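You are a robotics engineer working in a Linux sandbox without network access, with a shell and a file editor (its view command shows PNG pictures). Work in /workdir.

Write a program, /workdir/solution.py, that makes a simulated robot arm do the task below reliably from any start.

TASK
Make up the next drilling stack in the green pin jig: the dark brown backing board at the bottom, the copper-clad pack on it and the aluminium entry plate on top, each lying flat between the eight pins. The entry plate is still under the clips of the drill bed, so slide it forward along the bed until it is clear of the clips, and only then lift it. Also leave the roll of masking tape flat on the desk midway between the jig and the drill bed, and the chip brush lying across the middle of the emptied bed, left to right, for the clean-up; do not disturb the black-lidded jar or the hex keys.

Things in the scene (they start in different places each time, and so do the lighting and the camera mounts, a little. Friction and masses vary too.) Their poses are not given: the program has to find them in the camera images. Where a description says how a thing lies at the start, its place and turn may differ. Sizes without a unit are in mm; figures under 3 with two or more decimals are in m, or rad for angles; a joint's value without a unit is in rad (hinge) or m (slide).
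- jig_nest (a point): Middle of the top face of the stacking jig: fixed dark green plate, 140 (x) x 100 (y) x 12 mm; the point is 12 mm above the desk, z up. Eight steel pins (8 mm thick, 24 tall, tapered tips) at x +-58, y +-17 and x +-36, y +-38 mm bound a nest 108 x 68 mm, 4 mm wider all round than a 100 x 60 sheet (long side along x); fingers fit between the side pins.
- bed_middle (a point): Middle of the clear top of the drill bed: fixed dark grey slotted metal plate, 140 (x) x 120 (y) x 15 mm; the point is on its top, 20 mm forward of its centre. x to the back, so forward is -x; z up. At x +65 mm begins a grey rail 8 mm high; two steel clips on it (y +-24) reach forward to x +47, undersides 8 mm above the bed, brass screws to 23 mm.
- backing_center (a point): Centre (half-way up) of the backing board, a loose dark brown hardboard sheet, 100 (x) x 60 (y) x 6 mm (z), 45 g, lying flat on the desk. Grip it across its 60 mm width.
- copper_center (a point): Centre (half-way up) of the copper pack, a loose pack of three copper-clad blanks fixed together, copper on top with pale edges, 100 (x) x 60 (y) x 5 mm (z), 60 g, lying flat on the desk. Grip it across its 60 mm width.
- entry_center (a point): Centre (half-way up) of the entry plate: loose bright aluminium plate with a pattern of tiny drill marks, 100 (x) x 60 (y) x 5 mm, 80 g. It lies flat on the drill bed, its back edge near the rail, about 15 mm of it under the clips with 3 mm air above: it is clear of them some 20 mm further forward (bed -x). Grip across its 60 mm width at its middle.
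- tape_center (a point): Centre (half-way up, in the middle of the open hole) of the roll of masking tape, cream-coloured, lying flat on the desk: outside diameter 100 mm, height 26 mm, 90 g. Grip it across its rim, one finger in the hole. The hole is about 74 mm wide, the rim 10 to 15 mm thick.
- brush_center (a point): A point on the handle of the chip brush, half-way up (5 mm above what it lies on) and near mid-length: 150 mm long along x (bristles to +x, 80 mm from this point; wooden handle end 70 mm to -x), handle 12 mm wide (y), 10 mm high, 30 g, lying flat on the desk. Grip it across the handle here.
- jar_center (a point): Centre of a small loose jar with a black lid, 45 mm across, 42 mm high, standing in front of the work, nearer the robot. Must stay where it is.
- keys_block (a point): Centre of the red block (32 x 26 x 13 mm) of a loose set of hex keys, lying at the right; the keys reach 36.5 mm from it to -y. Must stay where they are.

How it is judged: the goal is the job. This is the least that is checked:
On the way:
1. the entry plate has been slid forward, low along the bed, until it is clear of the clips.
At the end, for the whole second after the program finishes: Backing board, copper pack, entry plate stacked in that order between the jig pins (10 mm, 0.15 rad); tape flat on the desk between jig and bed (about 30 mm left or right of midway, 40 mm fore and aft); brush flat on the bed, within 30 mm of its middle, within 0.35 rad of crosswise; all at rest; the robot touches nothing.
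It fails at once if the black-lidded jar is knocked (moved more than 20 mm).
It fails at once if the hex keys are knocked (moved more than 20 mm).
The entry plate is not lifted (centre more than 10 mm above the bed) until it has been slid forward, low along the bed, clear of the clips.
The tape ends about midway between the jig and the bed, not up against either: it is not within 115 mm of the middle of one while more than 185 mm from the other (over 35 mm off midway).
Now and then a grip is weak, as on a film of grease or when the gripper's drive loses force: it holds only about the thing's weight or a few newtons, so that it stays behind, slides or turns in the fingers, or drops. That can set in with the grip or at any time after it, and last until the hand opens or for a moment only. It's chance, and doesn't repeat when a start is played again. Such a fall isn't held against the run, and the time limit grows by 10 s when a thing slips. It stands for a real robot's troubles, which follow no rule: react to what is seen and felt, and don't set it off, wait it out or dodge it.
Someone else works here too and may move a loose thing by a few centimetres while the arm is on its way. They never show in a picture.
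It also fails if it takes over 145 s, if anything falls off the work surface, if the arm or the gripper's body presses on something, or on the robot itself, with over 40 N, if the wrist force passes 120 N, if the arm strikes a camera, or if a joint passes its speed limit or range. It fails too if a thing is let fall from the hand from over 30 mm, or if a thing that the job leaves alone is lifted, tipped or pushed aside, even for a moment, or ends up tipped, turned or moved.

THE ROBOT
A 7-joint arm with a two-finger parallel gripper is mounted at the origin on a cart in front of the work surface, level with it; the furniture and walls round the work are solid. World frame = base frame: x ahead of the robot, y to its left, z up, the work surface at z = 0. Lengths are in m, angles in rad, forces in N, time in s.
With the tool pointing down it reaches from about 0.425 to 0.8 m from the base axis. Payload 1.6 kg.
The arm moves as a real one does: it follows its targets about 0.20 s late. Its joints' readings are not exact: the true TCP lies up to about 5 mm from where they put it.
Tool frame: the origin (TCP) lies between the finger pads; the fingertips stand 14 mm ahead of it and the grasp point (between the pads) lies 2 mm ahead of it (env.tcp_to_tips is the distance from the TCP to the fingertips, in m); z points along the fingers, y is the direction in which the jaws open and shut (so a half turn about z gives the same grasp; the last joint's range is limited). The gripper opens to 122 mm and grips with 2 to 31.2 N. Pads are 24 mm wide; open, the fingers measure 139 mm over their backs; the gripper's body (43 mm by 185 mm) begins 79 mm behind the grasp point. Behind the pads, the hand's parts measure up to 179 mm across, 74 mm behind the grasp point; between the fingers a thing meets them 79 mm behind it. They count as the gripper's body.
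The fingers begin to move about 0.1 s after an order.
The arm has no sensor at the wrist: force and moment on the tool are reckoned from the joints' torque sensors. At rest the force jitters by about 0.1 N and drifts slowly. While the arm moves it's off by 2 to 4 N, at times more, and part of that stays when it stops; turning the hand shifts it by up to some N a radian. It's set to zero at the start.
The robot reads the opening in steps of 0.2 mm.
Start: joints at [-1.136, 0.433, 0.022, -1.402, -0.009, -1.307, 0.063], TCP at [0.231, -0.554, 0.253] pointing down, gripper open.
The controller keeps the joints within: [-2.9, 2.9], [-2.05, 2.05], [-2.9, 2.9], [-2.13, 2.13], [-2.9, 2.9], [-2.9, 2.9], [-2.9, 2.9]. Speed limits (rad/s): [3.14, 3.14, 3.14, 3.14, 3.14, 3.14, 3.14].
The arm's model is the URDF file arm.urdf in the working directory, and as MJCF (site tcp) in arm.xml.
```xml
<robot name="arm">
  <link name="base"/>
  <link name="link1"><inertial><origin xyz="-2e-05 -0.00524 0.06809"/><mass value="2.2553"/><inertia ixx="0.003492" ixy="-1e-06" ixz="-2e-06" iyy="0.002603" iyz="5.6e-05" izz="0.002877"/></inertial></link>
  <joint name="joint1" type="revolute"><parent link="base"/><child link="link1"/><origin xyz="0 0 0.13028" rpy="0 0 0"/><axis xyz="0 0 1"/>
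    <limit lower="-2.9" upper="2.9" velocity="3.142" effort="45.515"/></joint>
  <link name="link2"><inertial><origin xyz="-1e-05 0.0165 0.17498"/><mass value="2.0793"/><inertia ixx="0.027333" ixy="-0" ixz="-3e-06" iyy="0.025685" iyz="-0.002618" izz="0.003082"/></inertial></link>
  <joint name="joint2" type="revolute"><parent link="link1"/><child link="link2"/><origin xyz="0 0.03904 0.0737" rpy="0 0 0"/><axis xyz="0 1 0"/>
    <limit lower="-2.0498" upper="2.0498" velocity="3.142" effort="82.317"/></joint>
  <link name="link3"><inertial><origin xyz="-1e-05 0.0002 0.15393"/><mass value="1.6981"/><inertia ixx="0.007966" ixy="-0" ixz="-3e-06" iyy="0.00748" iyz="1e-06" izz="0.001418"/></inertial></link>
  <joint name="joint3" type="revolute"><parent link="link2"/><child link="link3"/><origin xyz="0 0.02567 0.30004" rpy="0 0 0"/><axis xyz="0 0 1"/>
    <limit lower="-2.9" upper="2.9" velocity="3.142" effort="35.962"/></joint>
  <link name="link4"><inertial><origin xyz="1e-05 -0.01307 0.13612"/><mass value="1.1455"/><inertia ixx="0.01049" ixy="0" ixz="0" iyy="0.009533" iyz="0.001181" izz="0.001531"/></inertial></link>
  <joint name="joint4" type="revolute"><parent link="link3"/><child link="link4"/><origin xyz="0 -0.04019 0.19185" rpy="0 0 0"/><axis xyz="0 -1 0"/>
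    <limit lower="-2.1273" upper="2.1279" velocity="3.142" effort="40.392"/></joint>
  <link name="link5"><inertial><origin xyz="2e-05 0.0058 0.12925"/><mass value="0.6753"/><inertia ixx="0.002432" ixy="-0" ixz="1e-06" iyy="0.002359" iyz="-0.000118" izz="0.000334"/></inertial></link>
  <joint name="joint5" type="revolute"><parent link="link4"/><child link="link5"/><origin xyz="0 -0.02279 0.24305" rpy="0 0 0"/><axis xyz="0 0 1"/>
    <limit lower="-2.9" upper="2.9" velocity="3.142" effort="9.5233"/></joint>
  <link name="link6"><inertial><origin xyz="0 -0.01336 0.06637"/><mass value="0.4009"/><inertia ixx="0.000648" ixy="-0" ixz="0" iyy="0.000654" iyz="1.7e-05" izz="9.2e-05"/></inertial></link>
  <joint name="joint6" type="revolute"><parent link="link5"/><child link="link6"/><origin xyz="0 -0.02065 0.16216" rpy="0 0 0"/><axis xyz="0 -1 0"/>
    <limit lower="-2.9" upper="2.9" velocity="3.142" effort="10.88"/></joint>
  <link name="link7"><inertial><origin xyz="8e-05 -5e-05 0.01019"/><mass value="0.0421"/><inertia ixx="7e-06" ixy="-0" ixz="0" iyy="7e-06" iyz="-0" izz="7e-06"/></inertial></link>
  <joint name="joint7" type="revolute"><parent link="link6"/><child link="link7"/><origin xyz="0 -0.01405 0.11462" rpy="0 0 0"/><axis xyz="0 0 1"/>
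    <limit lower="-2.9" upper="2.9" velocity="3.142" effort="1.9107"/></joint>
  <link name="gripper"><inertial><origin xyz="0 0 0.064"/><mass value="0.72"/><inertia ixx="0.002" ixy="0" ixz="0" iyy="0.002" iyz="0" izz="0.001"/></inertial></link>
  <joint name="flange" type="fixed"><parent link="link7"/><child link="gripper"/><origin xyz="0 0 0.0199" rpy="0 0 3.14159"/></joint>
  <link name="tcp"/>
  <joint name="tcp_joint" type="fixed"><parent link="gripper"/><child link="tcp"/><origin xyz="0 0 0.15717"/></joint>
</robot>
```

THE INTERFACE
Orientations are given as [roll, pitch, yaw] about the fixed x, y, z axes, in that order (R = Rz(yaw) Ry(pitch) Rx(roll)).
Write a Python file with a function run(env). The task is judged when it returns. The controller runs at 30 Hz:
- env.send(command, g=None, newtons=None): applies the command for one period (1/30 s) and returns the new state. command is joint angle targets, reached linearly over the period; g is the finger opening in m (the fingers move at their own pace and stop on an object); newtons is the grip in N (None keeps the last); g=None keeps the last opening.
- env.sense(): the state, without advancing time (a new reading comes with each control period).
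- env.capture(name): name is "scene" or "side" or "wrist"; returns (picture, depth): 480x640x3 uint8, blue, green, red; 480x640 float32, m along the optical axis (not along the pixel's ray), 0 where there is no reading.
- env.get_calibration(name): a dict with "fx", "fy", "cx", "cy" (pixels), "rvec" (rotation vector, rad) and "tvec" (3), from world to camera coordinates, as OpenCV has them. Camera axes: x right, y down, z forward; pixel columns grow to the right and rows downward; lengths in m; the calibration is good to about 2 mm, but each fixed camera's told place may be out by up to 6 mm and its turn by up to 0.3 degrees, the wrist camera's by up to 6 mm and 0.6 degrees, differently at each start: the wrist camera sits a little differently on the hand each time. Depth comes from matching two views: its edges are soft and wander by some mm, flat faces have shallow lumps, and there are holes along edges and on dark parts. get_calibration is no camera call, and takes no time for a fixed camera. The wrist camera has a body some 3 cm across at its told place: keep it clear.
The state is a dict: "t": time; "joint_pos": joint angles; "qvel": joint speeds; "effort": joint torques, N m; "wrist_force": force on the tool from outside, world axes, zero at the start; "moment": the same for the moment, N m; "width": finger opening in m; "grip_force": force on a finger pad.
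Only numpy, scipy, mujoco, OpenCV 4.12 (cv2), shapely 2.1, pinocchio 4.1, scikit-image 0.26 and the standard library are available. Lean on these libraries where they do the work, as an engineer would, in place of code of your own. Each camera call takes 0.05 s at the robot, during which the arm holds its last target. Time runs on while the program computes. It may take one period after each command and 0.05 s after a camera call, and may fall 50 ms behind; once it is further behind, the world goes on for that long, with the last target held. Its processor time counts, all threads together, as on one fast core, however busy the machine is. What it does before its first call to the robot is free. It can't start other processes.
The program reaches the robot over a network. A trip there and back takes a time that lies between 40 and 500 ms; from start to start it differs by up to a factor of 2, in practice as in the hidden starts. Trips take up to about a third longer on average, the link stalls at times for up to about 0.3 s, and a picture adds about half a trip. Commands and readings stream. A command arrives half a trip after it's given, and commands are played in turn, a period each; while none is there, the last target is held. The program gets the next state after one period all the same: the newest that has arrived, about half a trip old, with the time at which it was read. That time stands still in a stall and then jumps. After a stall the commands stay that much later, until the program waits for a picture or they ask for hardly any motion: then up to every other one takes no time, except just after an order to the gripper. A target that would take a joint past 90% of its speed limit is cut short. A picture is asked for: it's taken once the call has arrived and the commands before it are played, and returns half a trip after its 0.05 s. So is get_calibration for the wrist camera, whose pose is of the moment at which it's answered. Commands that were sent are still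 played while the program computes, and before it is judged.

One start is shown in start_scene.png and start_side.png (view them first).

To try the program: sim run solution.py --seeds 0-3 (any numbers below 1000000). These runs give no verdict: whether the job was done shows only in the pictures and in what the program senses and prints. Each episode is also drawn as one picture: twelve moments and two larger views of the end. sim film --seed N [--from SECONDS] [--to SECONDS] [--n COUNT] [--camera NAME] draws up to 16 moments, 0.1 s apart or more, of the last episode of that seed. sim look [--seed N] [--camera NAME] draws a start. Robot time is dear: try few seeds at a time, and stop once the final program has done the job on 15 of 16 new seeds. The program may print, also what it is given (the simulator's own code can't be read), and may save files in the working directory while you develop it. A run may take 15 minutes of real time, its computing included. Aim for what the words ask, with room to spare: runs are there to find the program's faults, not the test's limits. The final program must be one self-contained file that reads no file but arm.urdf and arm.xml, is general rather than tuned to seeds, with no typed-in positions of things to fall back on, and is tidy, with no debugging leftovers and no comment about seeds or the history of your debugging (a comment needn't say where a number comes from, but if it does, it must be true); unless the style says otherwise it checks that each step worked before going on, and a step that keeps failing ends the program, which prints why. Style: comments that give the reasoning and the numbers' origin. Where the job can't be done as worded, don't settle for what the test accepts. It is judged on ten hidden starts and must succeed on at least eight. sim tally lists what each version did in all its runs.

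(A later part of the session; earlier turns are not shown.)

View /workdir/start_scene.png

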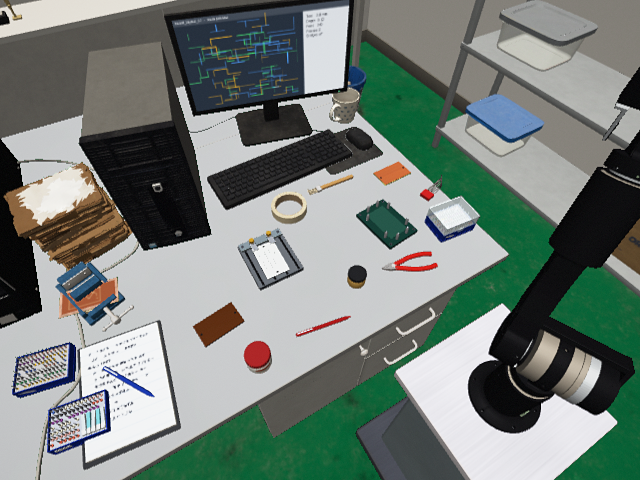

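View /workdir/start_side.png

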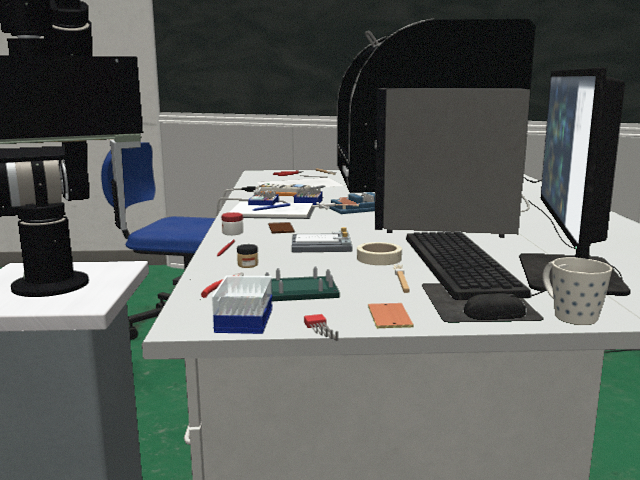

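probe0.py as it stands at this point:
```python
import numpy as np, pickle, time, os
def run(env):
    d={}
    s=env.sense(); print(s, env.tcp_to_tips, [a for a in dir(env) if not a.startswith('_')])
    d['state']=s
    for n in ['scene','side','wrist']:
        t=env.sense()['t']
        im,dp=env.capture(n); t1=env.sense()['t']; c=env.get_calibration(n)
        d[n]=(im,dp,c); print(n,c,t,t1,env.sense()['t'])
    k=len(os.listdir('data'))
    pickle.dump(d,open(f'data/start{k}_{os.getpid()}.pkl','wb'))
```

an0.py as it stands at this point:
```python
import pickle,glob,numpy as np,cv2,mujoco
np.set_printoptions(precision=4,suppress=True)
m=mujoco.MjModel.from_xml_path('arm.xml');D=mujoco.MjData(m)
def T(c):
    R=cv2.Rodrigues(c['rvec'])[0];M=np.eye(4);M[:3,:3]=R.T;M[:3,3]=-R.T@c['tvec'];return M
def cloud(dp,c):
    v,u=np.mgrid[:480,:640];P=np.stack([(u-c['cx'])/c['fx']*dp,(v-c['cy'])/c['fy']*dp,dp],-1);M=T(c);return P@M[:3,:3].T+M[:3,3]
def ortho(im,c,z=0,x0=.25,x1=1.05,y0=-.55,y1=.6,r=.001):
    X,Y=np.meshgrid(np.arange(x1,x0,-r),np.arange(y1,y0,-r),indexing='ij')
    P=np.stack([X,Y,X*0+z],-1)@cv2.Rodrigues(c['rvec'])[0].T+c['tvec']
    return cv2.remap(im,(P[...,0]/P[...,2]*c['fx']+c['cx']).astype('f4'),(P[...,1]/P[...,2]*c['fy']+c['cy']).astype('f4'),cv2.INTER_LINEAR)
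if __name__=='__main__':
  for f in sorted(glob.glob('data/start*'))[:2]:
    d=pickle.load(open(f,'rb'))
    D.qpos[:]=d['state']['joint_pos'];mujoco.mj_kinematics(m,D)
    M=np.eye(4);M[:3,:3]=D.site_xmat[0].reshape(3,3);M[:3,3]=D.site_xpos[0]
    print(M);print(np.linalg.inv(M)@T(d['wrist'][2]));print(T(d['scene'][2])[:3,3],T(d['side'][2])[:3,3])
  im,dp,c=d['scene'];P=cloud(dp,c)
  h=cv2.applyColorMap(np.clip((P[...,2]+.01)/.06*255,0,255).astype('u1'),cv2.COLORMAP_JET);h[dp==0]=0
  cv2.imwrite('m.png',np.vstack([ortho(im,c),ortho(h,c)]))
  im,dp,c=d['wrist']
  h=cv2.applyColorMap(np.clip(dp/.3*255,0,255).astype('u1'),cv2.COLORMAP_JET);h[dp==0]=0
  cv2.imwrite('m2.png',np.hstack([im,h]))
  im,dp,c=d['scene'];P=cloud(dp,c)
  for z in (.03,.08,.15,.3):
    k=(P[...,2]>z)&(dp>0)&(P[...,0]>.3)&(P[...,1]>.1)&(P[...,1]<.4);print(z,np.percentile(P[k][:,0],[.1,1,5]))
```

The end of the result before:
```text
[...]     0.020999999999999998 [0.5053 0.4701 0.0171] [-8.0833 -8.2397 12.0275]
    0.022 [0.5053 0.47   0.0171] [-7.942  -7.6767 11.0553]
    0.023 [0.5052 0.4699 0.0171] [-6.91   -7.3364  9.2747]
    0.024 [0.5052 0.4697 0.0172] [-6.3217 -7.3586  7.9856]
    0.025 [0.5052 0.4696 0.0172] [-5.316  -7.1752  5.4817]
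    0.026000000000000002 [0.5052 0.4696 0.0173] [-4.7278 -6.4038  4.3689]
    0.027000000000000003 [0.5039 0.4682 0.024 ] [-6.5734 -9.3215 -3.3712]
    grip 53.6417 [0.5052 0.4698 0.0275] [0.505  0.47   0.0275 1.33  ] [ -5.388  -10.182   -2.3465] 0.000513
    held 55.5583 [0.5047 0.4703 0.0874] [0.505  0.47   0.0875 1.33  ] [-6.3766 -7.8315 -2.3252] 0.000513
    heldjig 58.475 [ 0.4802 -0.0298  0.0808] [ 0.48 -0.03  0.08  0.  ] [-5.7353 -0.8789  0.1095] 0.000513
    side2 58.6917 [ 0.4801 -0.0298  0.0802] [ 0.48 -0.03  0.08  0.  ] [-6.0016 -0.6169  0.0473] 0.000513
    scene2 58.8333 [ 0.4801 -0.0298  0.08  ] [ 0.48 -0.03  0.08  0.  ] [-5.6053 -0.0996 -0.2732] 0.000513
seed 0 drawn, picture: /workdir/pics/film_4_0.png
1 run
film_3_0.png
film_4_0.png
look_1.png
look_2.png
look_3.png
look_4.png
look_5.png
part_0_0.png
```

```bash
cd /workdir; cat > an1.py <<'E'
from an0 import *
shots,log=pickle.load(open('data/p1.pkl','rb'));S={s[0]:s for s in shots}
if __name__=='__main__':
  def grid(n,f,c=3):
    I=[f(S[k]) for k in n];return np.vstack([np.hstack(I[i:i+c]) for i in range(0,len(I),c)])
  n=['jig130','jig80','bed90','tape','brush','back','copper','touch','held']
  cv2.imwrite('m.png',grid(n,lambda s:s[2]))
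  def h(s):
    P=cloud(s[3],s[4]);h=cv2.applyColorMap(np.clip((P[...,2]+.005)/.04*255,0,255).astype('u1'),cv2.COLORMAP_JET);h[s[3]==0]=0;return h
  cv2.imwrite('m2.png',grid(n,h))
  a=S['copper'][2];cv2.imwrite('m3.png',np.vstack([cv2.resize(np.hstack([S[k][2][270:410,90:210],S[k][2][270:410,420:540]]),None,fx=5,fy=5,interpolation=cv2.INTER_CUBIC) for k in ['start','tape']]))
E
python an1.py
```

View /workdir/m.png

View /workdir/m2.png

View /workdir/m3.png

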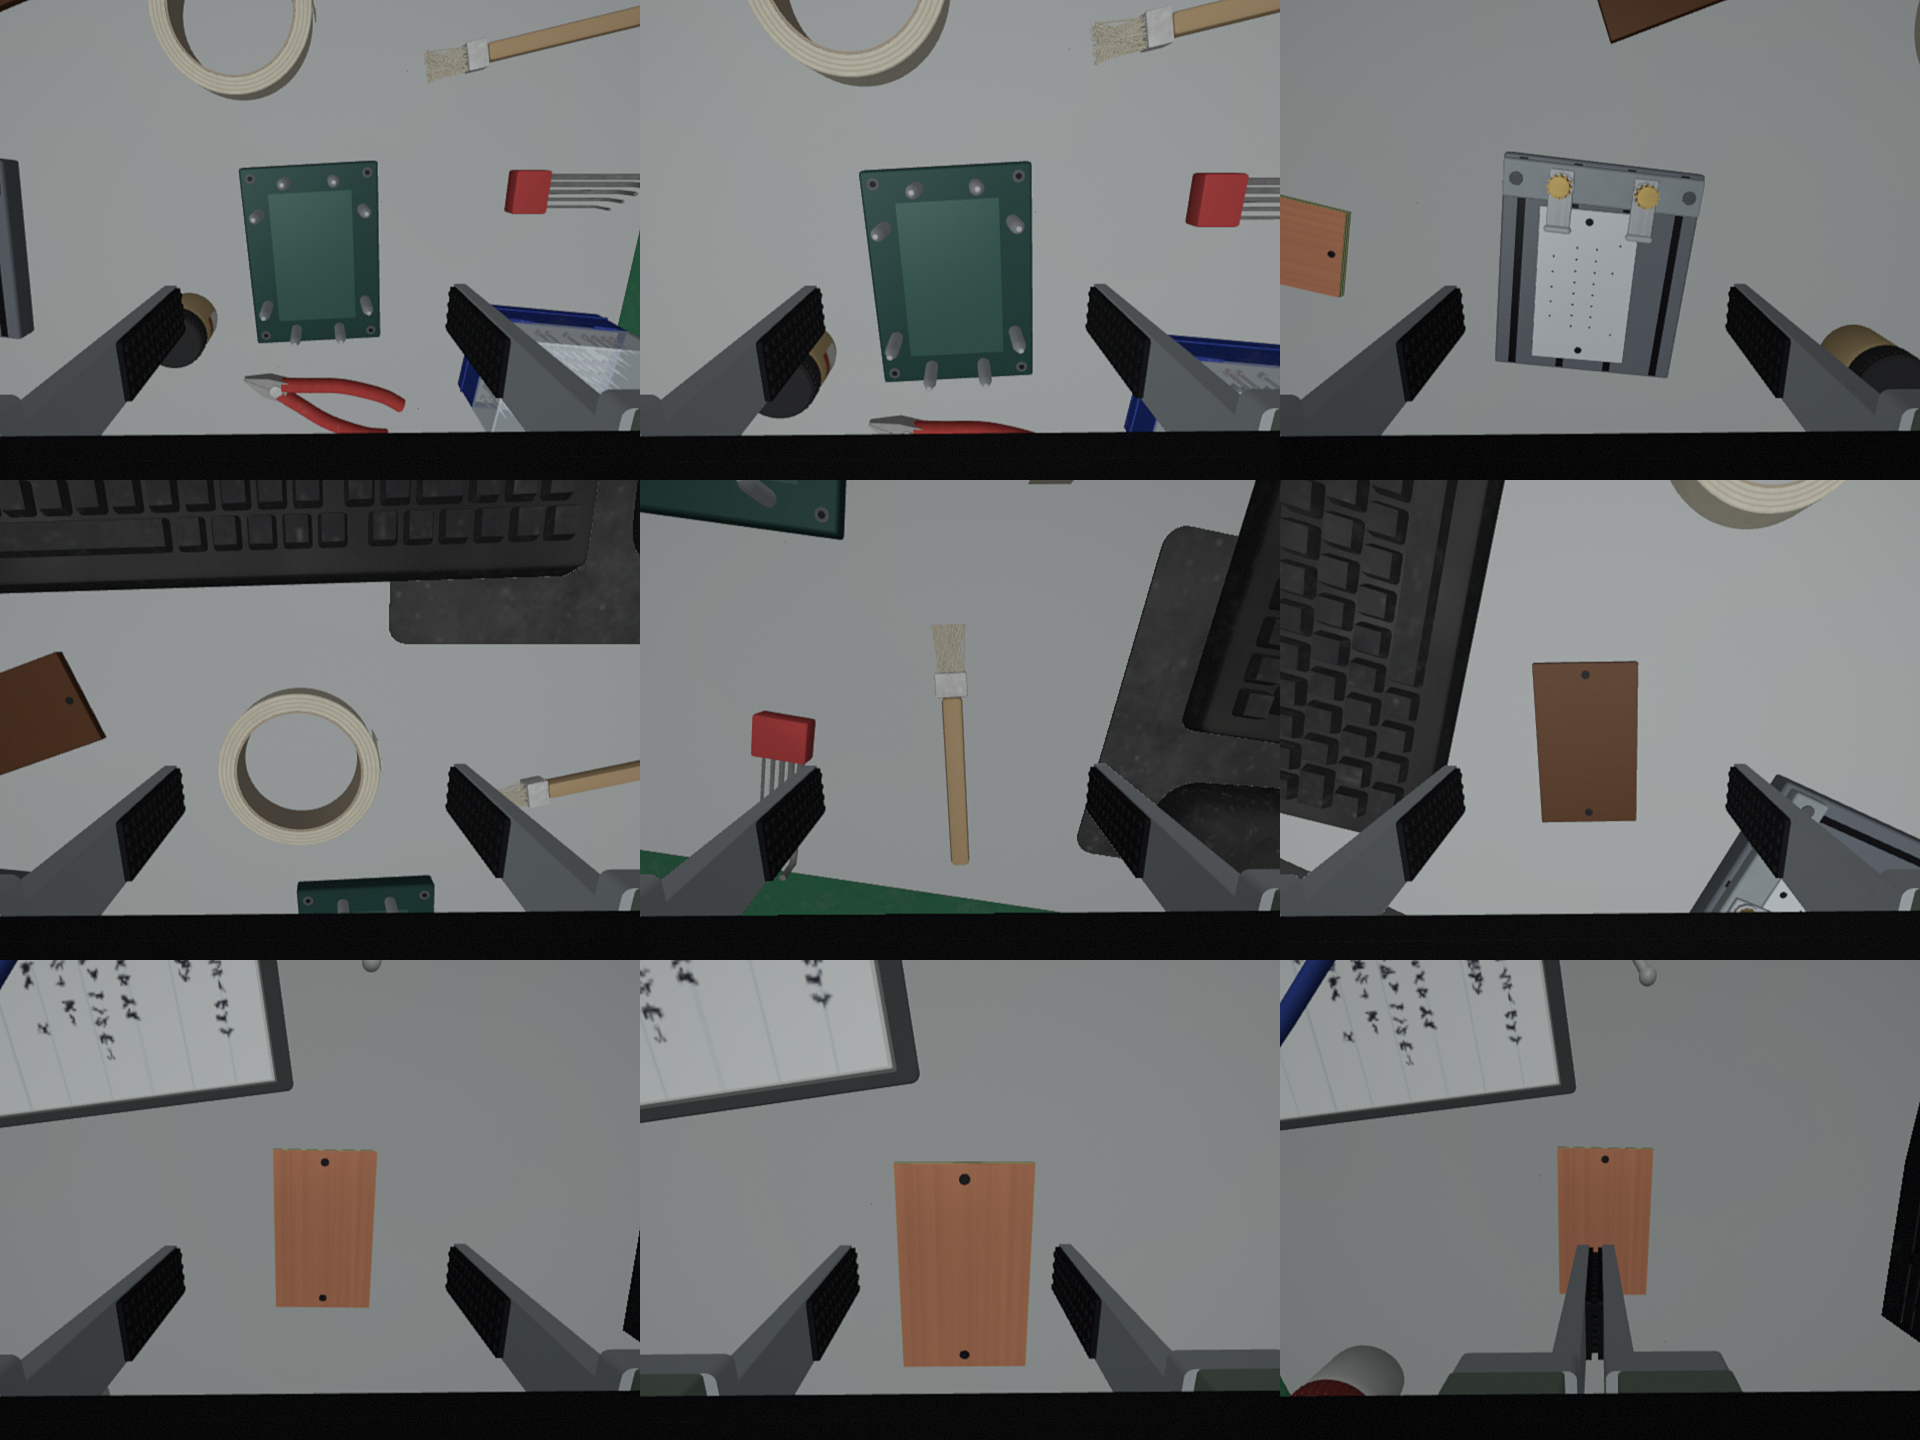

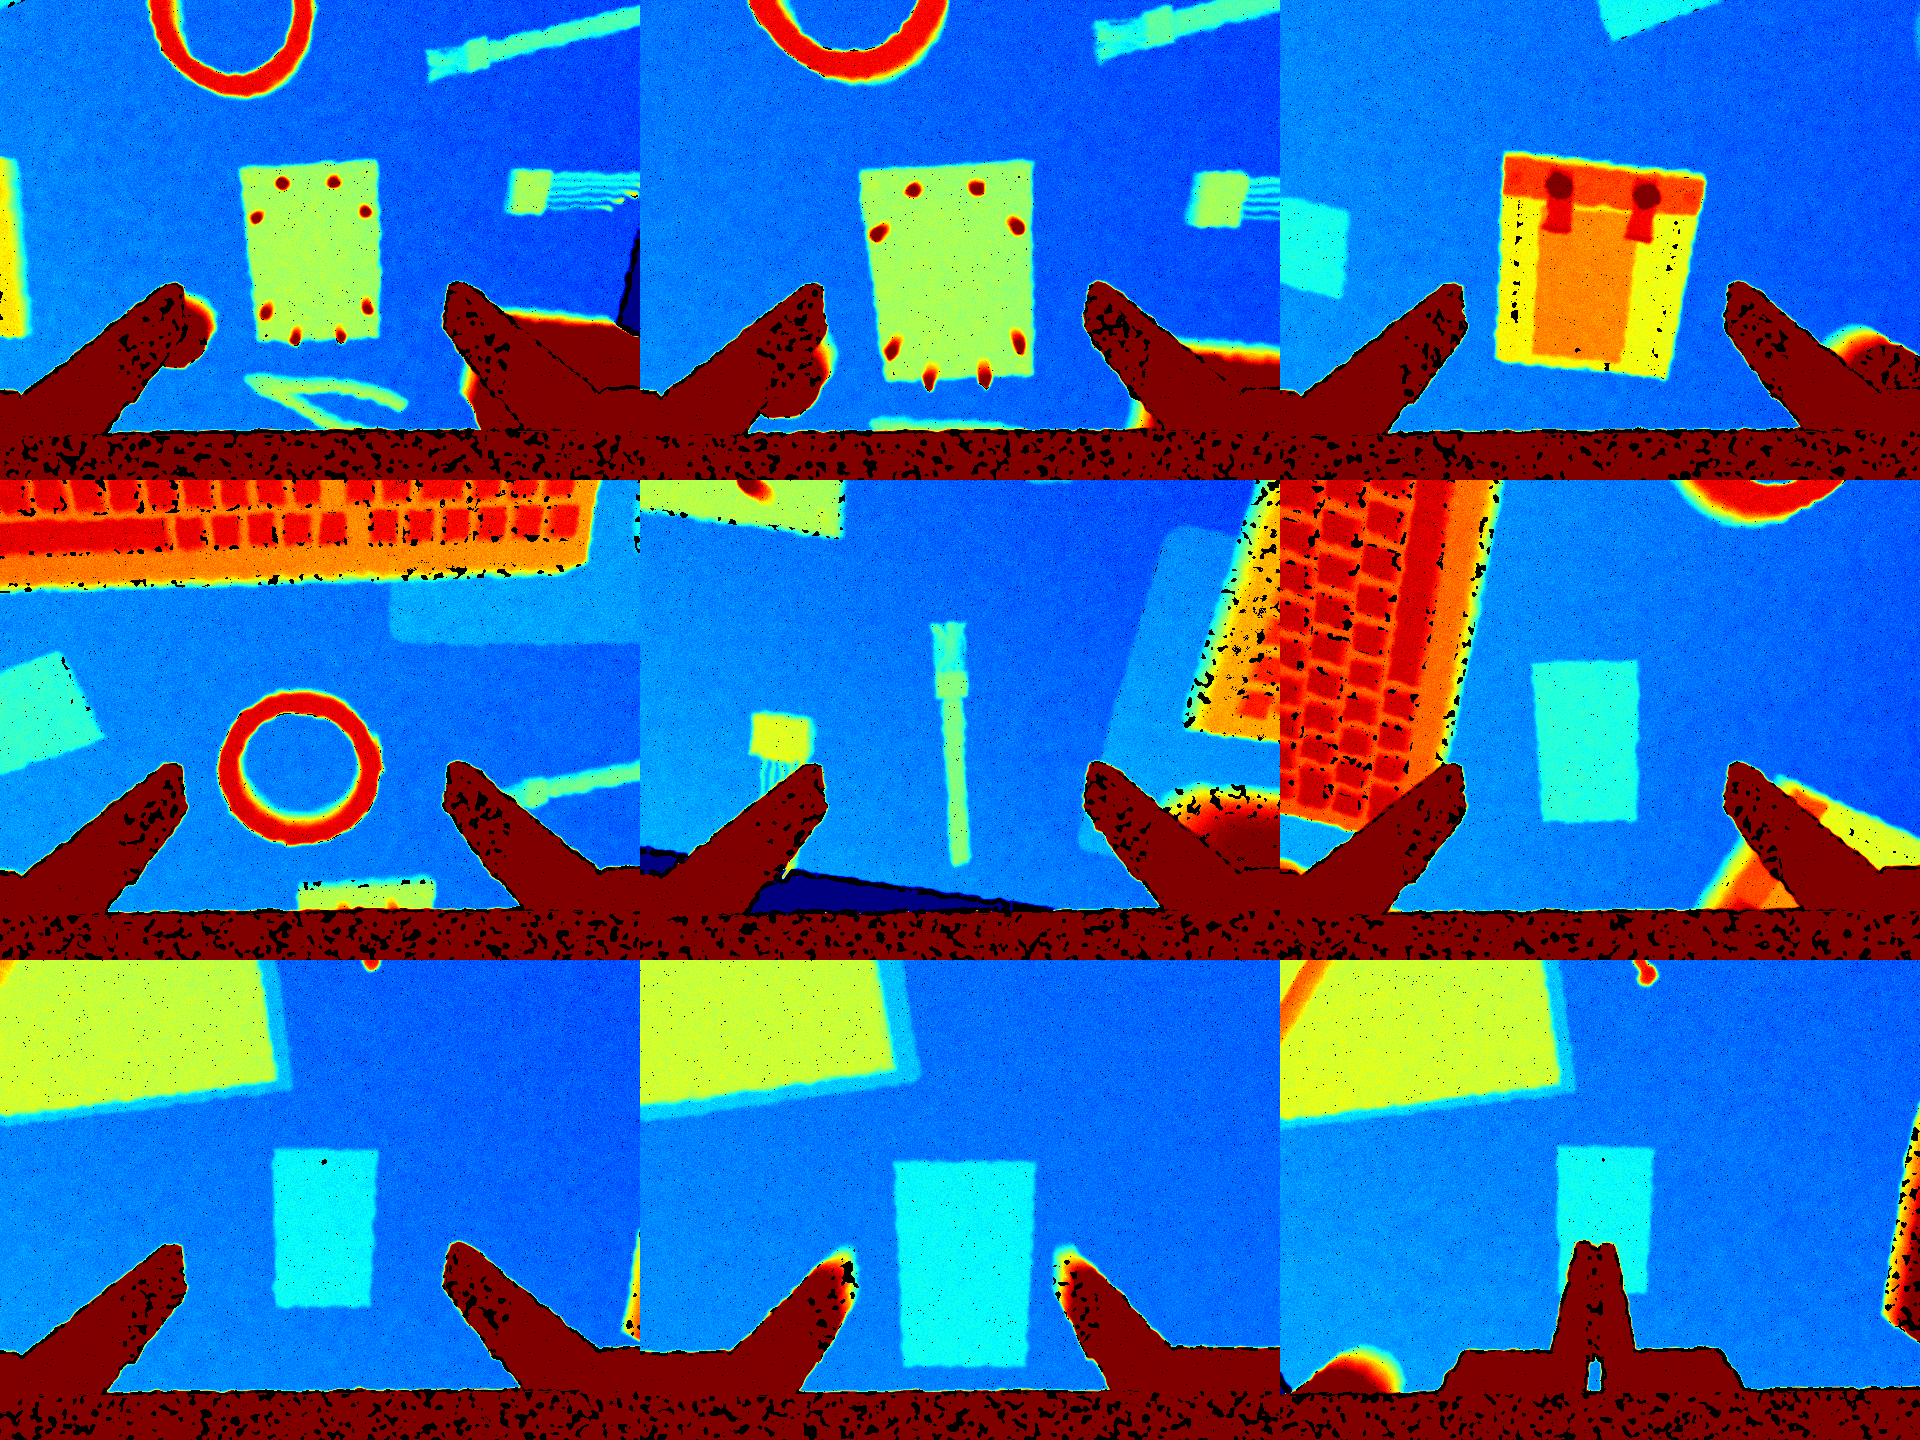

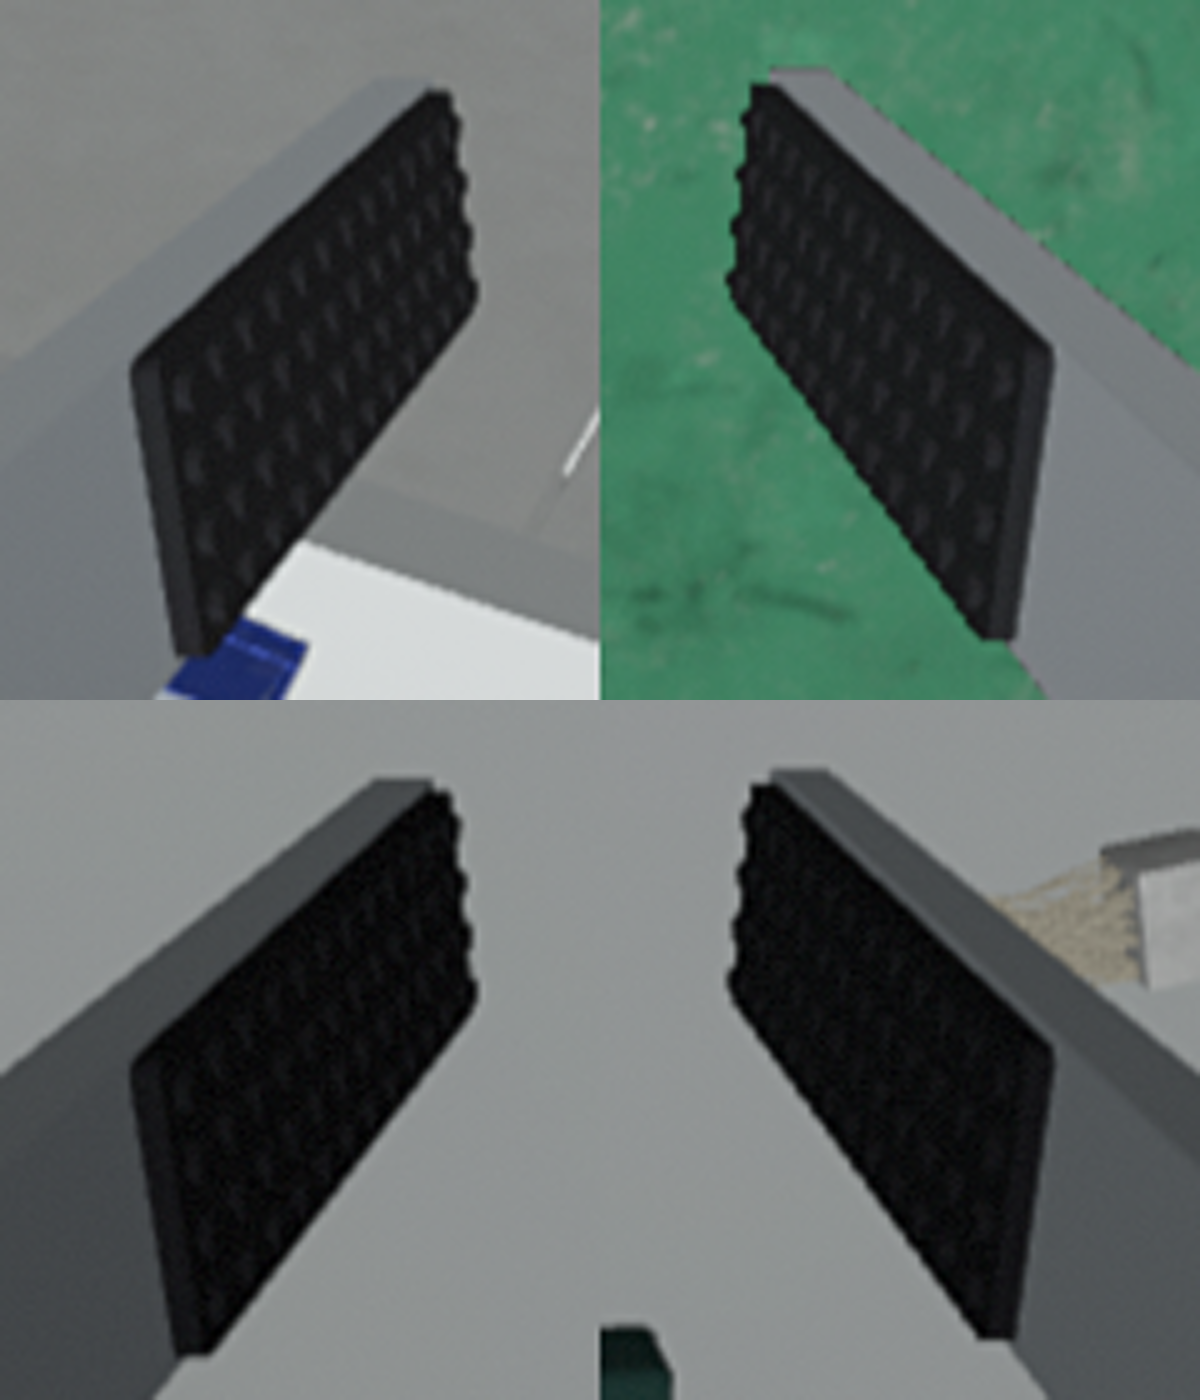

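```bash
cd /workdir; cat > an2.py <<'E'
from an1 import *
def fk(q):
    D.qpos[:]=q;mujoco.mj_kinematics(m,D);M=np.eye(4);M[:3,:3]=D.site_xmat[0].reshape(3,3);M[:3,3]=D.site_xpos[0];return M
for n,cam,im,dp,c,s in shots:
    if cam!='wrist' or n=='start':continue
    P=cloud(dp,c)[dp>0][::7];F=fk(s['joint_pos']);k=abs(P[:,2]-.002)<.008
    for t in(.003,.0015,.001):
        A=np.c_[P[:,:2]-F[:2,3],np.ones(len(P))];w=np.linalg.lstsq(A[k],P[k,2],rcond=None)[0];r=P[:,2]-A@w;k=abs(r)<t
    print(n,'tilt(tool)',F[:2,:2].T@w[:2],'z',round(w[2]*1e3,2),'sd',round(r[k].std()*1e3,2),(np.linalg.inv(F)@T(c))[:3,3])
    if n in('copper','touch','back','copper25') or 'jig' in n and 'held' not in n:
        z={'b':.006,'c':.005,'t':.005,'j':.012}[n[0]]
        M=T(c);v,u=np.mgrid[:480,:640];ray=np.stack([(u-c['cx'])/c['fx'],(v-c['cy'])/c['fy'],u*0+1],-1)@M[:3,:3].T
        t=(w[2]+z+(M[:2,3]-F[:2,3])@w[:2]-M[2,3])/(ray[...,2]-ray[...,:2]@w[:2]);Q=M[:3,3]+ray*t[...,None]
        hsv=cv2.cvtColor(im,cv2.COLOR_BGR2HSV);k=(hsv[...,1]>60)&(hsv[...,2]>25)&((hsv[...,0]<25) if n[0]!='j' else (abs(hsv[...,0].astype(int)-80)<15))
        N,L=cv2.connectedComponents(k.astype('u1'));k=L==L[260,320]
        print('    ',cv2.minAreaRect((Q[k][:,:2]*1e3).astype('f4')), np.median(im[k],0))
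# tracking
t=np.array([l[2]['t'] for l in log]);p=np.array([l[0] for l in log]);a=np.array([fk(l[2]['joint_pos'])[:3,3] for l in log])
for i in list(range(55,90,2))+list(range(105,138,2)):print(i,round(t[i],3),p[i,:3],(a[i]-p[i,:3])*1e3)
i0=[i for i,l in enumerate(log) if l[2]['width']<.085][0]
for l in log[i0-10:i0+25:2]:print(l[2]['t'],l[2]['width'],l[2]['grip_force'])
E
python an2.py
```

```text
jig130 tilt(tool) [-0.0023 -0.0056] z 4.23 sd 0.51 [ 0.0647  0.0055 -0.137 ]
     ((469.52288818359375, -29.375778198242188), (137.55723571777344, 97.75170135498047), 3.1789910793304443) [70. 74. 48.]
jig80 tilt(tool) [-0.0024 -0.0055] z 4.09 sd 0.5 [ 0.0647  0.0055 -0.137 ]
     ((469.8465576171875, -29.661197662353516), (137.78875732421875, 97.75518798828125), 3.217475414276123) [70. 75. 48.]
jig80r tilt(tool) [-0.006  -0.0068] z 4.1 sd 0.49 [ 0.0647  0.0055 -0.1371]
     ((476.27947998046875, -31.271556854248047), (137.42636108398438, 98.33944702148438), 3.1978249549865723) [66. 70. 45.]
jig80l tilt(tool) [-0.0012 -0.0094] z 4.13 sd 0.5 [ 0.0646  0.0055 -0.137 ]
     ((471.6412353515625, -23.504989624023438), (137.43907165527344, 98.63191986083984), 3.1837499141693115) [65. 68. 45.]
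bed90 tilt(tool) [-0.001  -0.0063] z 4.5 sd 0.5 [ 0.0647  0.0055 -0.1371]
tape tilt(tool) [ 0.002  -0.0033] z 5.12 sd 0.52 [ 0.0647  0.0056 -0.137 ]
brush tilt(tool) [-0.0075 -0.0052] z 5.09 sd 0.51 [ 0.0646  0.0055 -0.137 ]
back tilt(tool) [ 0.0006 -0.0096] z 5.12 sd 0.5 [ 0.0649  0.0056 -0.137 ]
     ((663.1402587890625, 210.44857788085938), (58.89044952392578, 99.02799987792969), 19.102811813354492) [50. 66. 91.]
copper tilt(tool) [-0.005  -0.0048] z 4.74 sd 0.49 [ 0.0647  0.0056 -0.1369]
     ((510.6964111328125, 464.33050537109375), (99.43224334716797, 59.473854064941406), 75.4134292602539) [ 67.  89. 133.]
copper25 tilt(tool) [-0.0045 -0.0047] z 4.88 sd 0.48 [ 0.0646  0.0056 -0.137 ]
     ((510.9836120605469, 464.57220458984375), (99.43252563476562, 59.50624084472656), 75.41786193847656) [ 68.  91. 135.]
touch tilt(tool) [-0.0044 -0.0045] z 4.91 sd 0.49 [ 0.0647  0.0055 -0.137 ]
     ((510.9873352050781, 464.5089111328125), (99.32389831542969, 59.48845672607422), 75.4137954711914) [ 69.  91. 136.]
grip tilt(tool) [-0.0041 -0.005 ] z 4.87 sd 0.49 [ 0.0648  0.0053 -0.137 ]
held tilt(tool) [-0.0043 -0.0044] z 5.13 sd 0.5 [ 0.0647  0.0055 -0.1371]
heldjig tilt(tool) [-0.0035 -0.0056] z 3.42 sd 0.5 [ 0.0647  0.0055 -0.1368]
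55 2.233 [ 0.4732 -0.0443  0.1333] [-27.6839 -62.5224  20.9593]
57 2.3 [ 0.4764 -0.0377  0.1318] [-24.871  -50.528   17.0302]
59 2.367 [ 0.4784 -0.0334  0.1308] [-22.0396 -38.1817  13.8287]
61 2.425 [ 0.4795 -0.0311  0.1302] [-18.3081 -28.9258  11.6517]
63 2.5 [ 0.4799 -0.0301  0.13  ] [-12.5601 -17.5802   9.0557]
65 2.567 [ 0.48 -0.03  0.13] [-7.7548 -9.663   7.1892]
67 2.625 [ 0.48 -0.03  0.13] [-4.98   -5.1194  5.5776]
69 2.692 [ 0.48 -0.03  0.13] [-3.0774 -1.9384  3.84  ]
71 2.767 [ 0.48 -0.03  0.13] [-1.6637 -0.3099  2.4082]
73 2.825 [ 0.48 -0.03  0.13] [-1.0582  0.0316  1.6073]
75 2.892 [ 0.48 -0.03  0.13] [-0.6486  0.1173  0.9485]
77 2.967 [ 0.48 -0.03  0.13] [-0.3909  0.0552  0.4753]
79 3.033 [ 0.48 -0.03  0.13] [-0.2393  0.1141  0.2144]
81 3.1 [ 0.48 -0.03  0.13] [-0.1517  0.0522  0.0656]
83 3.167 [ 0.48 -0.03  0.13] [-0.0877  0.1046 -0.0149]
85 3.233 [ 0.48 -0.03  0.13] [-0.0436  0.0776 -0.0531]
87 3.517 [ 0.48 -0.03  0.13] [ 0.0206  0.0995 -0.0462]
89 3.583 [ 0.48   -0.03    0.1296] [0.022  0.0653 0.367 ]
105 4.108 [ 0.48   -0.03    0.0931] [ 1.9308  0.0405 23.4945]
107 4.183 [ 0.48   -0.03    0.0882] [ 1.2503  0.0272 21.9518]
109 4.233 [ 0.48   -0.03    0.0843] [ 0.9675  0.0294 21.2861]
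111 4.317 [ 0.48   -0.03    0.0818] [ 0.5486 -0.0325 16.515 ]
113 4.383 [ 0.48   -0.03    0.0804] [ 0.3201  0.0017 12.5683]
115 4.442 [ 0.48 -0.03  0.08] [ 0.1747 -0.0406  9.0411]
117 4.517 [ 0.48 -0.03  0.08] [ 0.0726 -0.021   5.1554]
119 4.575 [ 0.48 -0.03  0.08] [0.0266 0.0891 3.1003]
121 4.642 [ 0.48 -0.03  0.08] [0.0346 0.0168 1.6768]
123 4.717 [ 0.48 -0.03  0.08] [0.0861 0.01   0.8835]
125 4.783 [ 0.48 -0.03  0.08] [0.1248 0.0677 0.5398]
127 4.85 [ 0.48 -0.03  0.08] [0.1257 0.052  0.3699]
129 4.917 [ 0.48 -0.03  0.08] [0.1171 0.0558 0.2682]
131 4.983 [ 0.48 -0.03  0.08] [0.1037 0.0618 0.2084]
133 5.05 [ 0.48 -0.03  0.08] [0.0706 0.0611 0.1525]
135 5.108 [ 0.48 -0.03  0.08] [0.056  0.0682 0.1154]
137 5.175 [ 0.48 -0.03  0.08] [0.0436 0.0641 0.0928]
52.2167 0.089946 0.0
52.2833 0.089946 0.0
52.3417 0.089946 0.0
52.4167 0.089946 0.0
52.475 0.08977500000000001 0.0
52.55 0.080712 0.0
52.6167 0.068742 0.0
52.6833 0.055917 0.0
52.75 0.042921 0.0
52.8167 0.029925 0.0
52.8833 0.016929 0.0
52.9417 0.006156 0.0
53.0083 0.001539 0.0
53.075 0.000513 0.0
53.15 0.000513 0.0
53.2 0.000513 0.0
53.2833 0.000513 0.0
53.35 0.000513 0.0
```

```bash
cd /workdir; sed -i 's/print(s, env.tcp.*$/pass/; s/; print(n,c,t,t1,env.sense().*$/; print(n,round(t1-t,2))/' probe0.py; sim run probe0.py --seeds 2-11 | tr '\n' ' ' | sed 's/peaks[^}]*}//g'; cat > an3.py <<'E'
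from an0 import *
I=[];W=[]
for f in sorted(glob.glob('data/start*')):
    d=pickle.load(open(f,'rb'));im,dp,c=d['scene'];I.append(ortho(im,c,0.01,.3,.85,-.35,.65,.002));W.append(d['wrist'][0][260:440,70:570])
cv2.imwrite('m.png',np.vstack([np.hstack(I[i:i+3]) for i in range(0,12,3)]))
cv2.imwrite('m2.png',np.vstack([np.hstack(W[i:i+3]) for i in range(0,12,3)]))
E
python an3.py
```

View /workdir/m.png

View /workdir/m2.png

```text
seed 2: ran (2.03 s)      printed:     scene 0.23     side 0.18     wrist 0.19 seed 3: ran (1.89 s)      printed:     scene 0.13     side 0.18     wrist 0.17 seed 4: ran (1.77 s)      printed:     scene 0.11     side 0.14     wrist 0.13 seed 5: ran (2.11 s)      printed:     scene 0.12     side 0.38     wrist 0.17 seed 6: ran (1.8 s)      printed:     scene 0.11     side 0.17     wrist 0.12 seed 7: ran (1.82 s)      printed:     scene 0.12     side 0.15     wrist 0.16 seed 8: ran (1.9 s)      printed:     scene 0.13     side 0.18     wrist 0.17 seed 9: ran (1.98 s)      printed:     scene 0.14     side 0.19     wrist 0.21 seed 10: ran (1.88 s)      printed:     scene 0.13     side 0.16     wrist 0.18 seed 11: ran (1.78 s)      printed:     scene 0.12     side 0.14     wrist 0.14 10 run
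```

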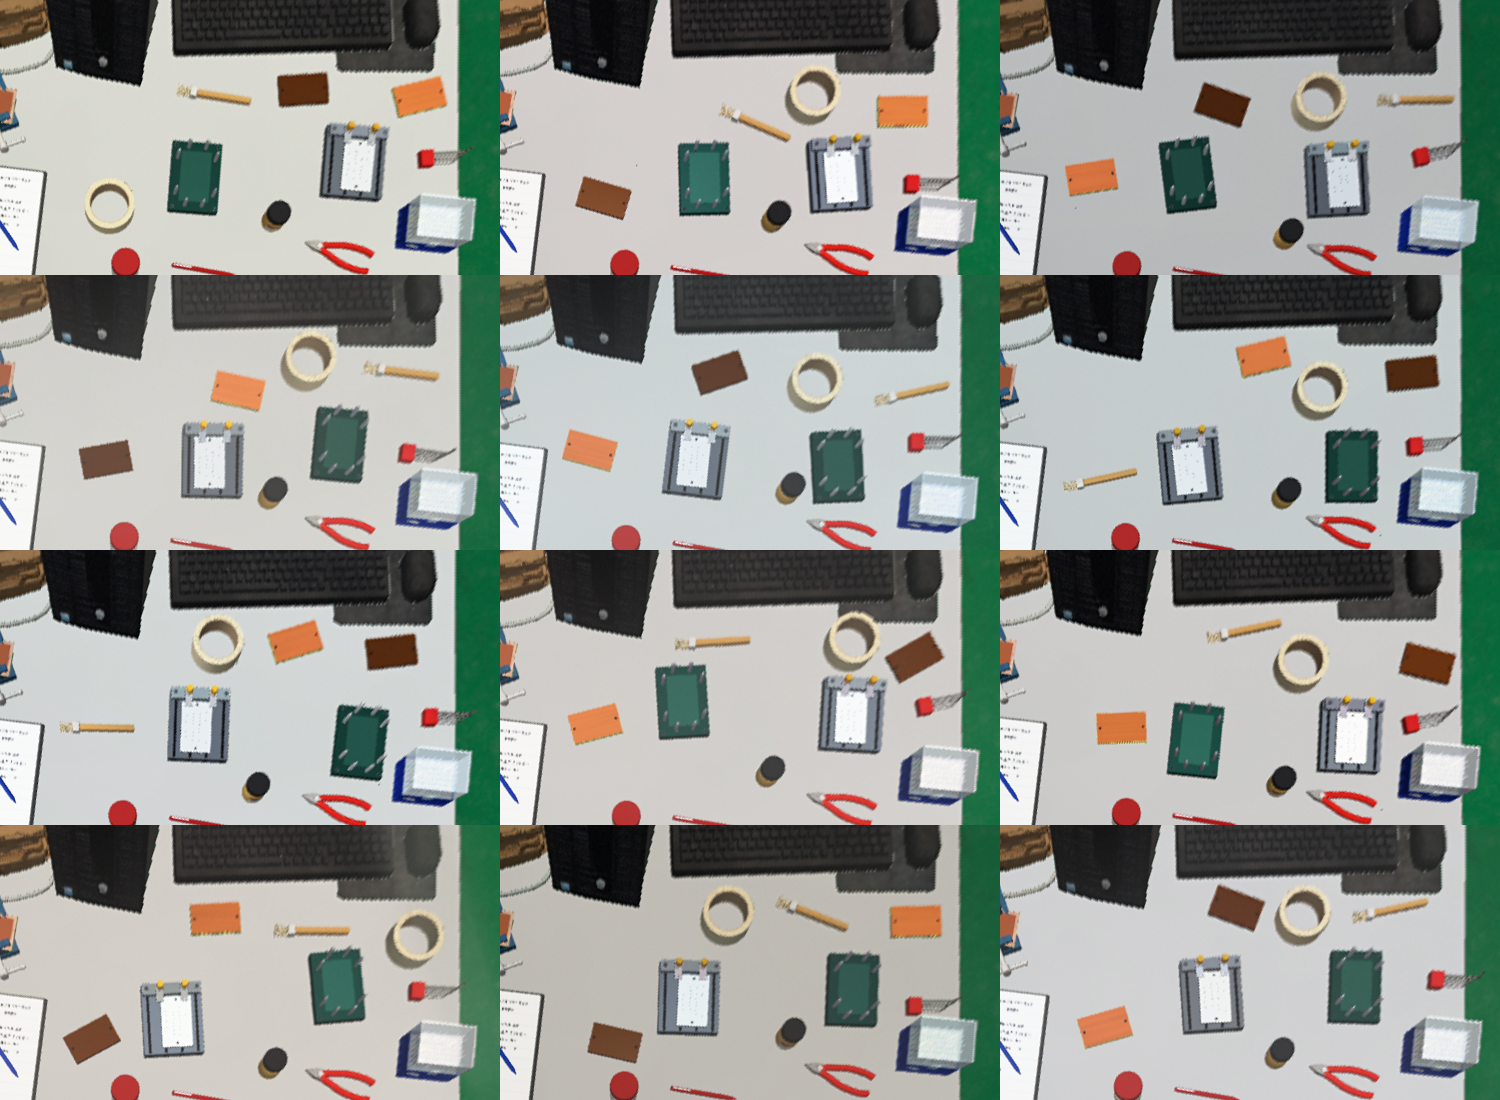

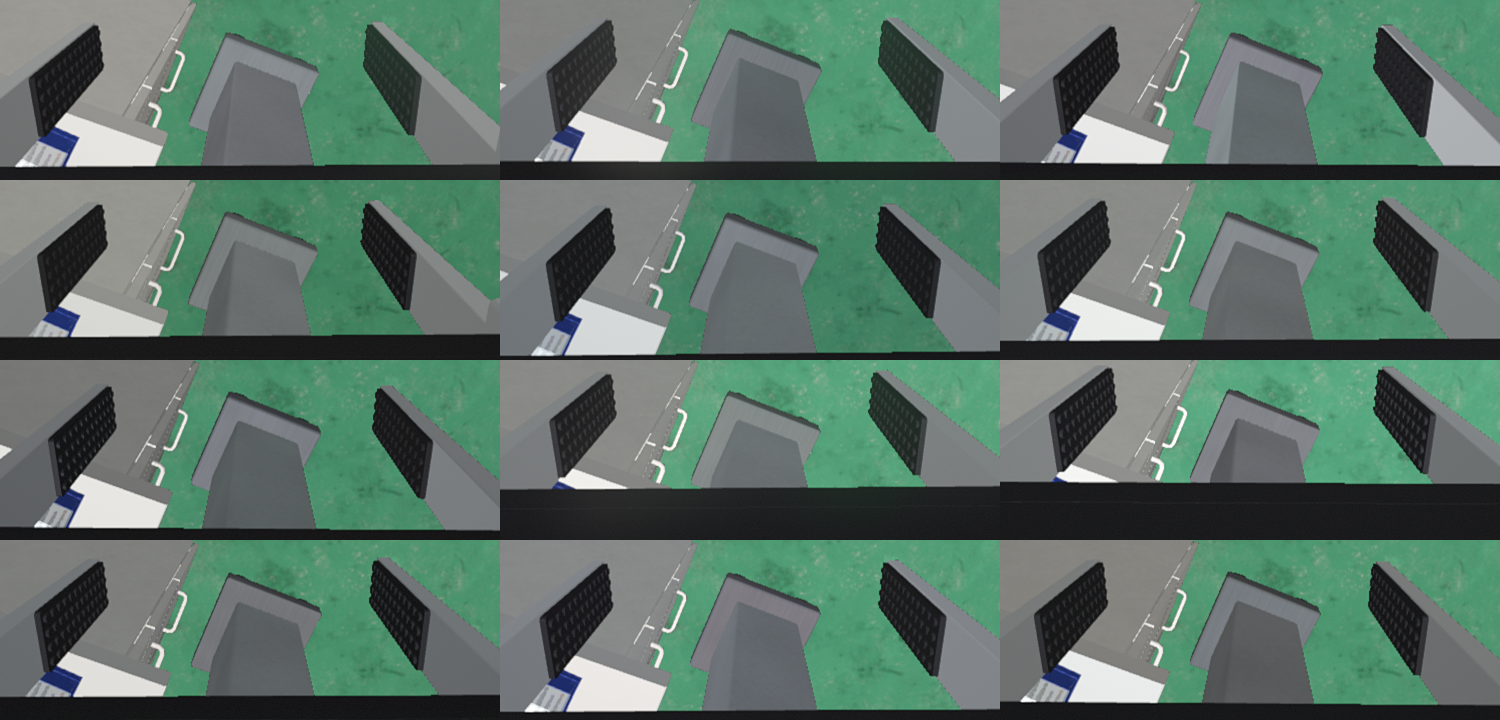

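```bash
cd /workdir; cat > an4.py <<'E'
from an1 import *
def fk(q):
    D.qpos[:]=q;mujoco.mj_kinematics(m,D);M=np.eye(4);M[:3,:3]=D.site_xmat[0].reshape(3,3);M[:3,3]=D.site_xpos[0];return M
def pads(im):
    V=cv2.GaussianBlur(im,(3,3),0).max(2);out=[]
    mid=np.median(V[:,290:350],1);lo=np.median(mid[-15:]);bar=np.flatnonzero(mid>lo+25).max()-4
    for a,b in((70,230),(400,560)):
        r=V[240:bar,a:b];lo=np.percentile(r,7);k=(r<lo+.42*(np.median(r)-lo)).astype('u1')
        k=cv2.morphologyEx(k,cv2.MORPH_OPEN,np.ones((3,3)))
        c=max(cv2.findContours(k,0,1)[0],key=cv2.contourArea);M=cv2.moments(cv2.convexHull(c));out.append([M['m10']/M['m00']+a,M['m01']/M['m00']+240,M['m00']])
    return np.array(out)
for f in sorted(glob.glob('data/start*')):print(pads(pickle.load(open(f,'rb'))['wrist'][0]).ravel().round(1))
for k in['start','tape','copper','bed90']:print(k,pads(S[k][2]).ravel().round(2))
# true mount for this start from the three turned jig views + touch
from scipy.optimize import least_squares
def desk(s):
    c=s[4];v,u=np.mgrid[:480,:640];dp=s[3];Pc=np.stack([(u-c['cx'])/c['fx']*dp,(v-c['cy'])/c['fy']*dp,dp],-1);P=cloud(dp,c);k=(abs(P[...,2]-.0045)<.003)&(dp>0);Q=Pc[k][::5]
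    for i in range(3):
        mu=Q.mean(0);n=np.linalg.svd(Q-mu,full_matrices=False)[2][2];Q=Q[abs((Q-mu)@n)<.0012]
    return mu,n*np.sign(n[2])
c=S['start'][4];N=np.linalg.inv(fk(S['start'][5]['joint_pos']))@T(c)
J={'jig80':(469.85,-29.66),'jig80r':(476.28,-31.27),'jig80l':(471.64,-23.5)};DK={k:desk(S[k]) for k in list(J)+['touch']}
def mount(x):
    M=N.copy();M[:3,:3]=cv2.Rodrigues(np.r_[x[3:5],0])[0]@N[:3,:3];M[:3,3]+=x[:3];return M
def res(x):
    r=[]
    for k,p in J.items():
        pc=np.linalg.inv(T(S[k][4]))@[p[0]/1e3,p[1]/1e3,.0161,1];W=fk(S[k][5]['joint_pos'])@mount(x)
        r+=list((W@pc)[:2]-x[5:7])+list(((W[:3,:3]@DK[k][1])[:2]-x[7:9]))
    M=mount(x);mu,n=DK['touch'];r.append((M[:3,:3]@n)@(M[:3,:3]@mu+M[:3,3]-[0,0,.014]));return r
o=least_squares(res,np.zeros(9),x_scale=1e-3);print(o.x,o.fun*1e3);M=mount(o.x)
for u,v,_ in pads(S['start'][2]):
    d=M[:3,:3]@[(u-c['cx'])/c['fx'],(v-c['cy'])/c['fy'],1]
    for z in(-.012,-.014,-.016,-.018):print(M[:3,3]+d*(z-M[2,3])/d[2])
E
python an4.py
```

```text
[ 134.9  339.3 4288.5  462.6  337.9 3362. ]
[ 150.5  334.  4046.   480.9  334.1 3794. ]
[ 155.   338.8 3689.   473.2  340.3 3318. ]
[ 141.   336.6 3884.   458.7  334.6 3102.5]
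[ 149.4  343.  3992.   478.2  340.4 3670.5]
[ 142.8  335.  4204.   475.9  333.6 3763.5]
[ 151.2  339.5 3785.   472.6  341.4 3440. ]
[ 151.9  323.5 3619.5  468.1  321.8 3262.5]
[ 151.9  317.3 3760.5  475.   319.1 3536. ]
[ 140.1  334.8 4228.5  470.1  333.2 3553.5]
[ 145.1  339.1 4303.   482.4  337.4 3972.5]
[ 139.7  335.6 4195.5  468.6  337.9 3517. ]
start [ 149.45  342.97 3992.    478.22  340.37 3670.5 ]
tape [ 148.63  342.76 4161.5   479.    340.28 3781.  ]
copper [ 148.64  342.96 4151.    479.28  340.51 3823.  ]
bed90 [ 148.65  342.71 4165.5   479.01  340.35 3794.5 ]
[ 0.0032 -0.0039  0.0018 -0.0079  0.0035  0.4739 -0.0274  0.0013 -0.0024] [-0.1132  0.0296 -0.0191  0.0632  0.0714  0.0418  0.0411 -0.022   0.0418
 -0.0714 -0.022  -0.0411  0.    ]
[-0.0037 -0.0652 -0.012 ]
[-0.0025 -0.0641 -0.014 ]
[-0.0014 -0.0631 -0.016 ]
[-0.0002 -0.062  -0.018 ]
[-0.0031  0.0651 -0.012 ]
[-0.002   0.0641 -0.014 ]
[-0.0008  0.063  -0.016 ]
[ 0.0003  0.062  -0.018 ]
```

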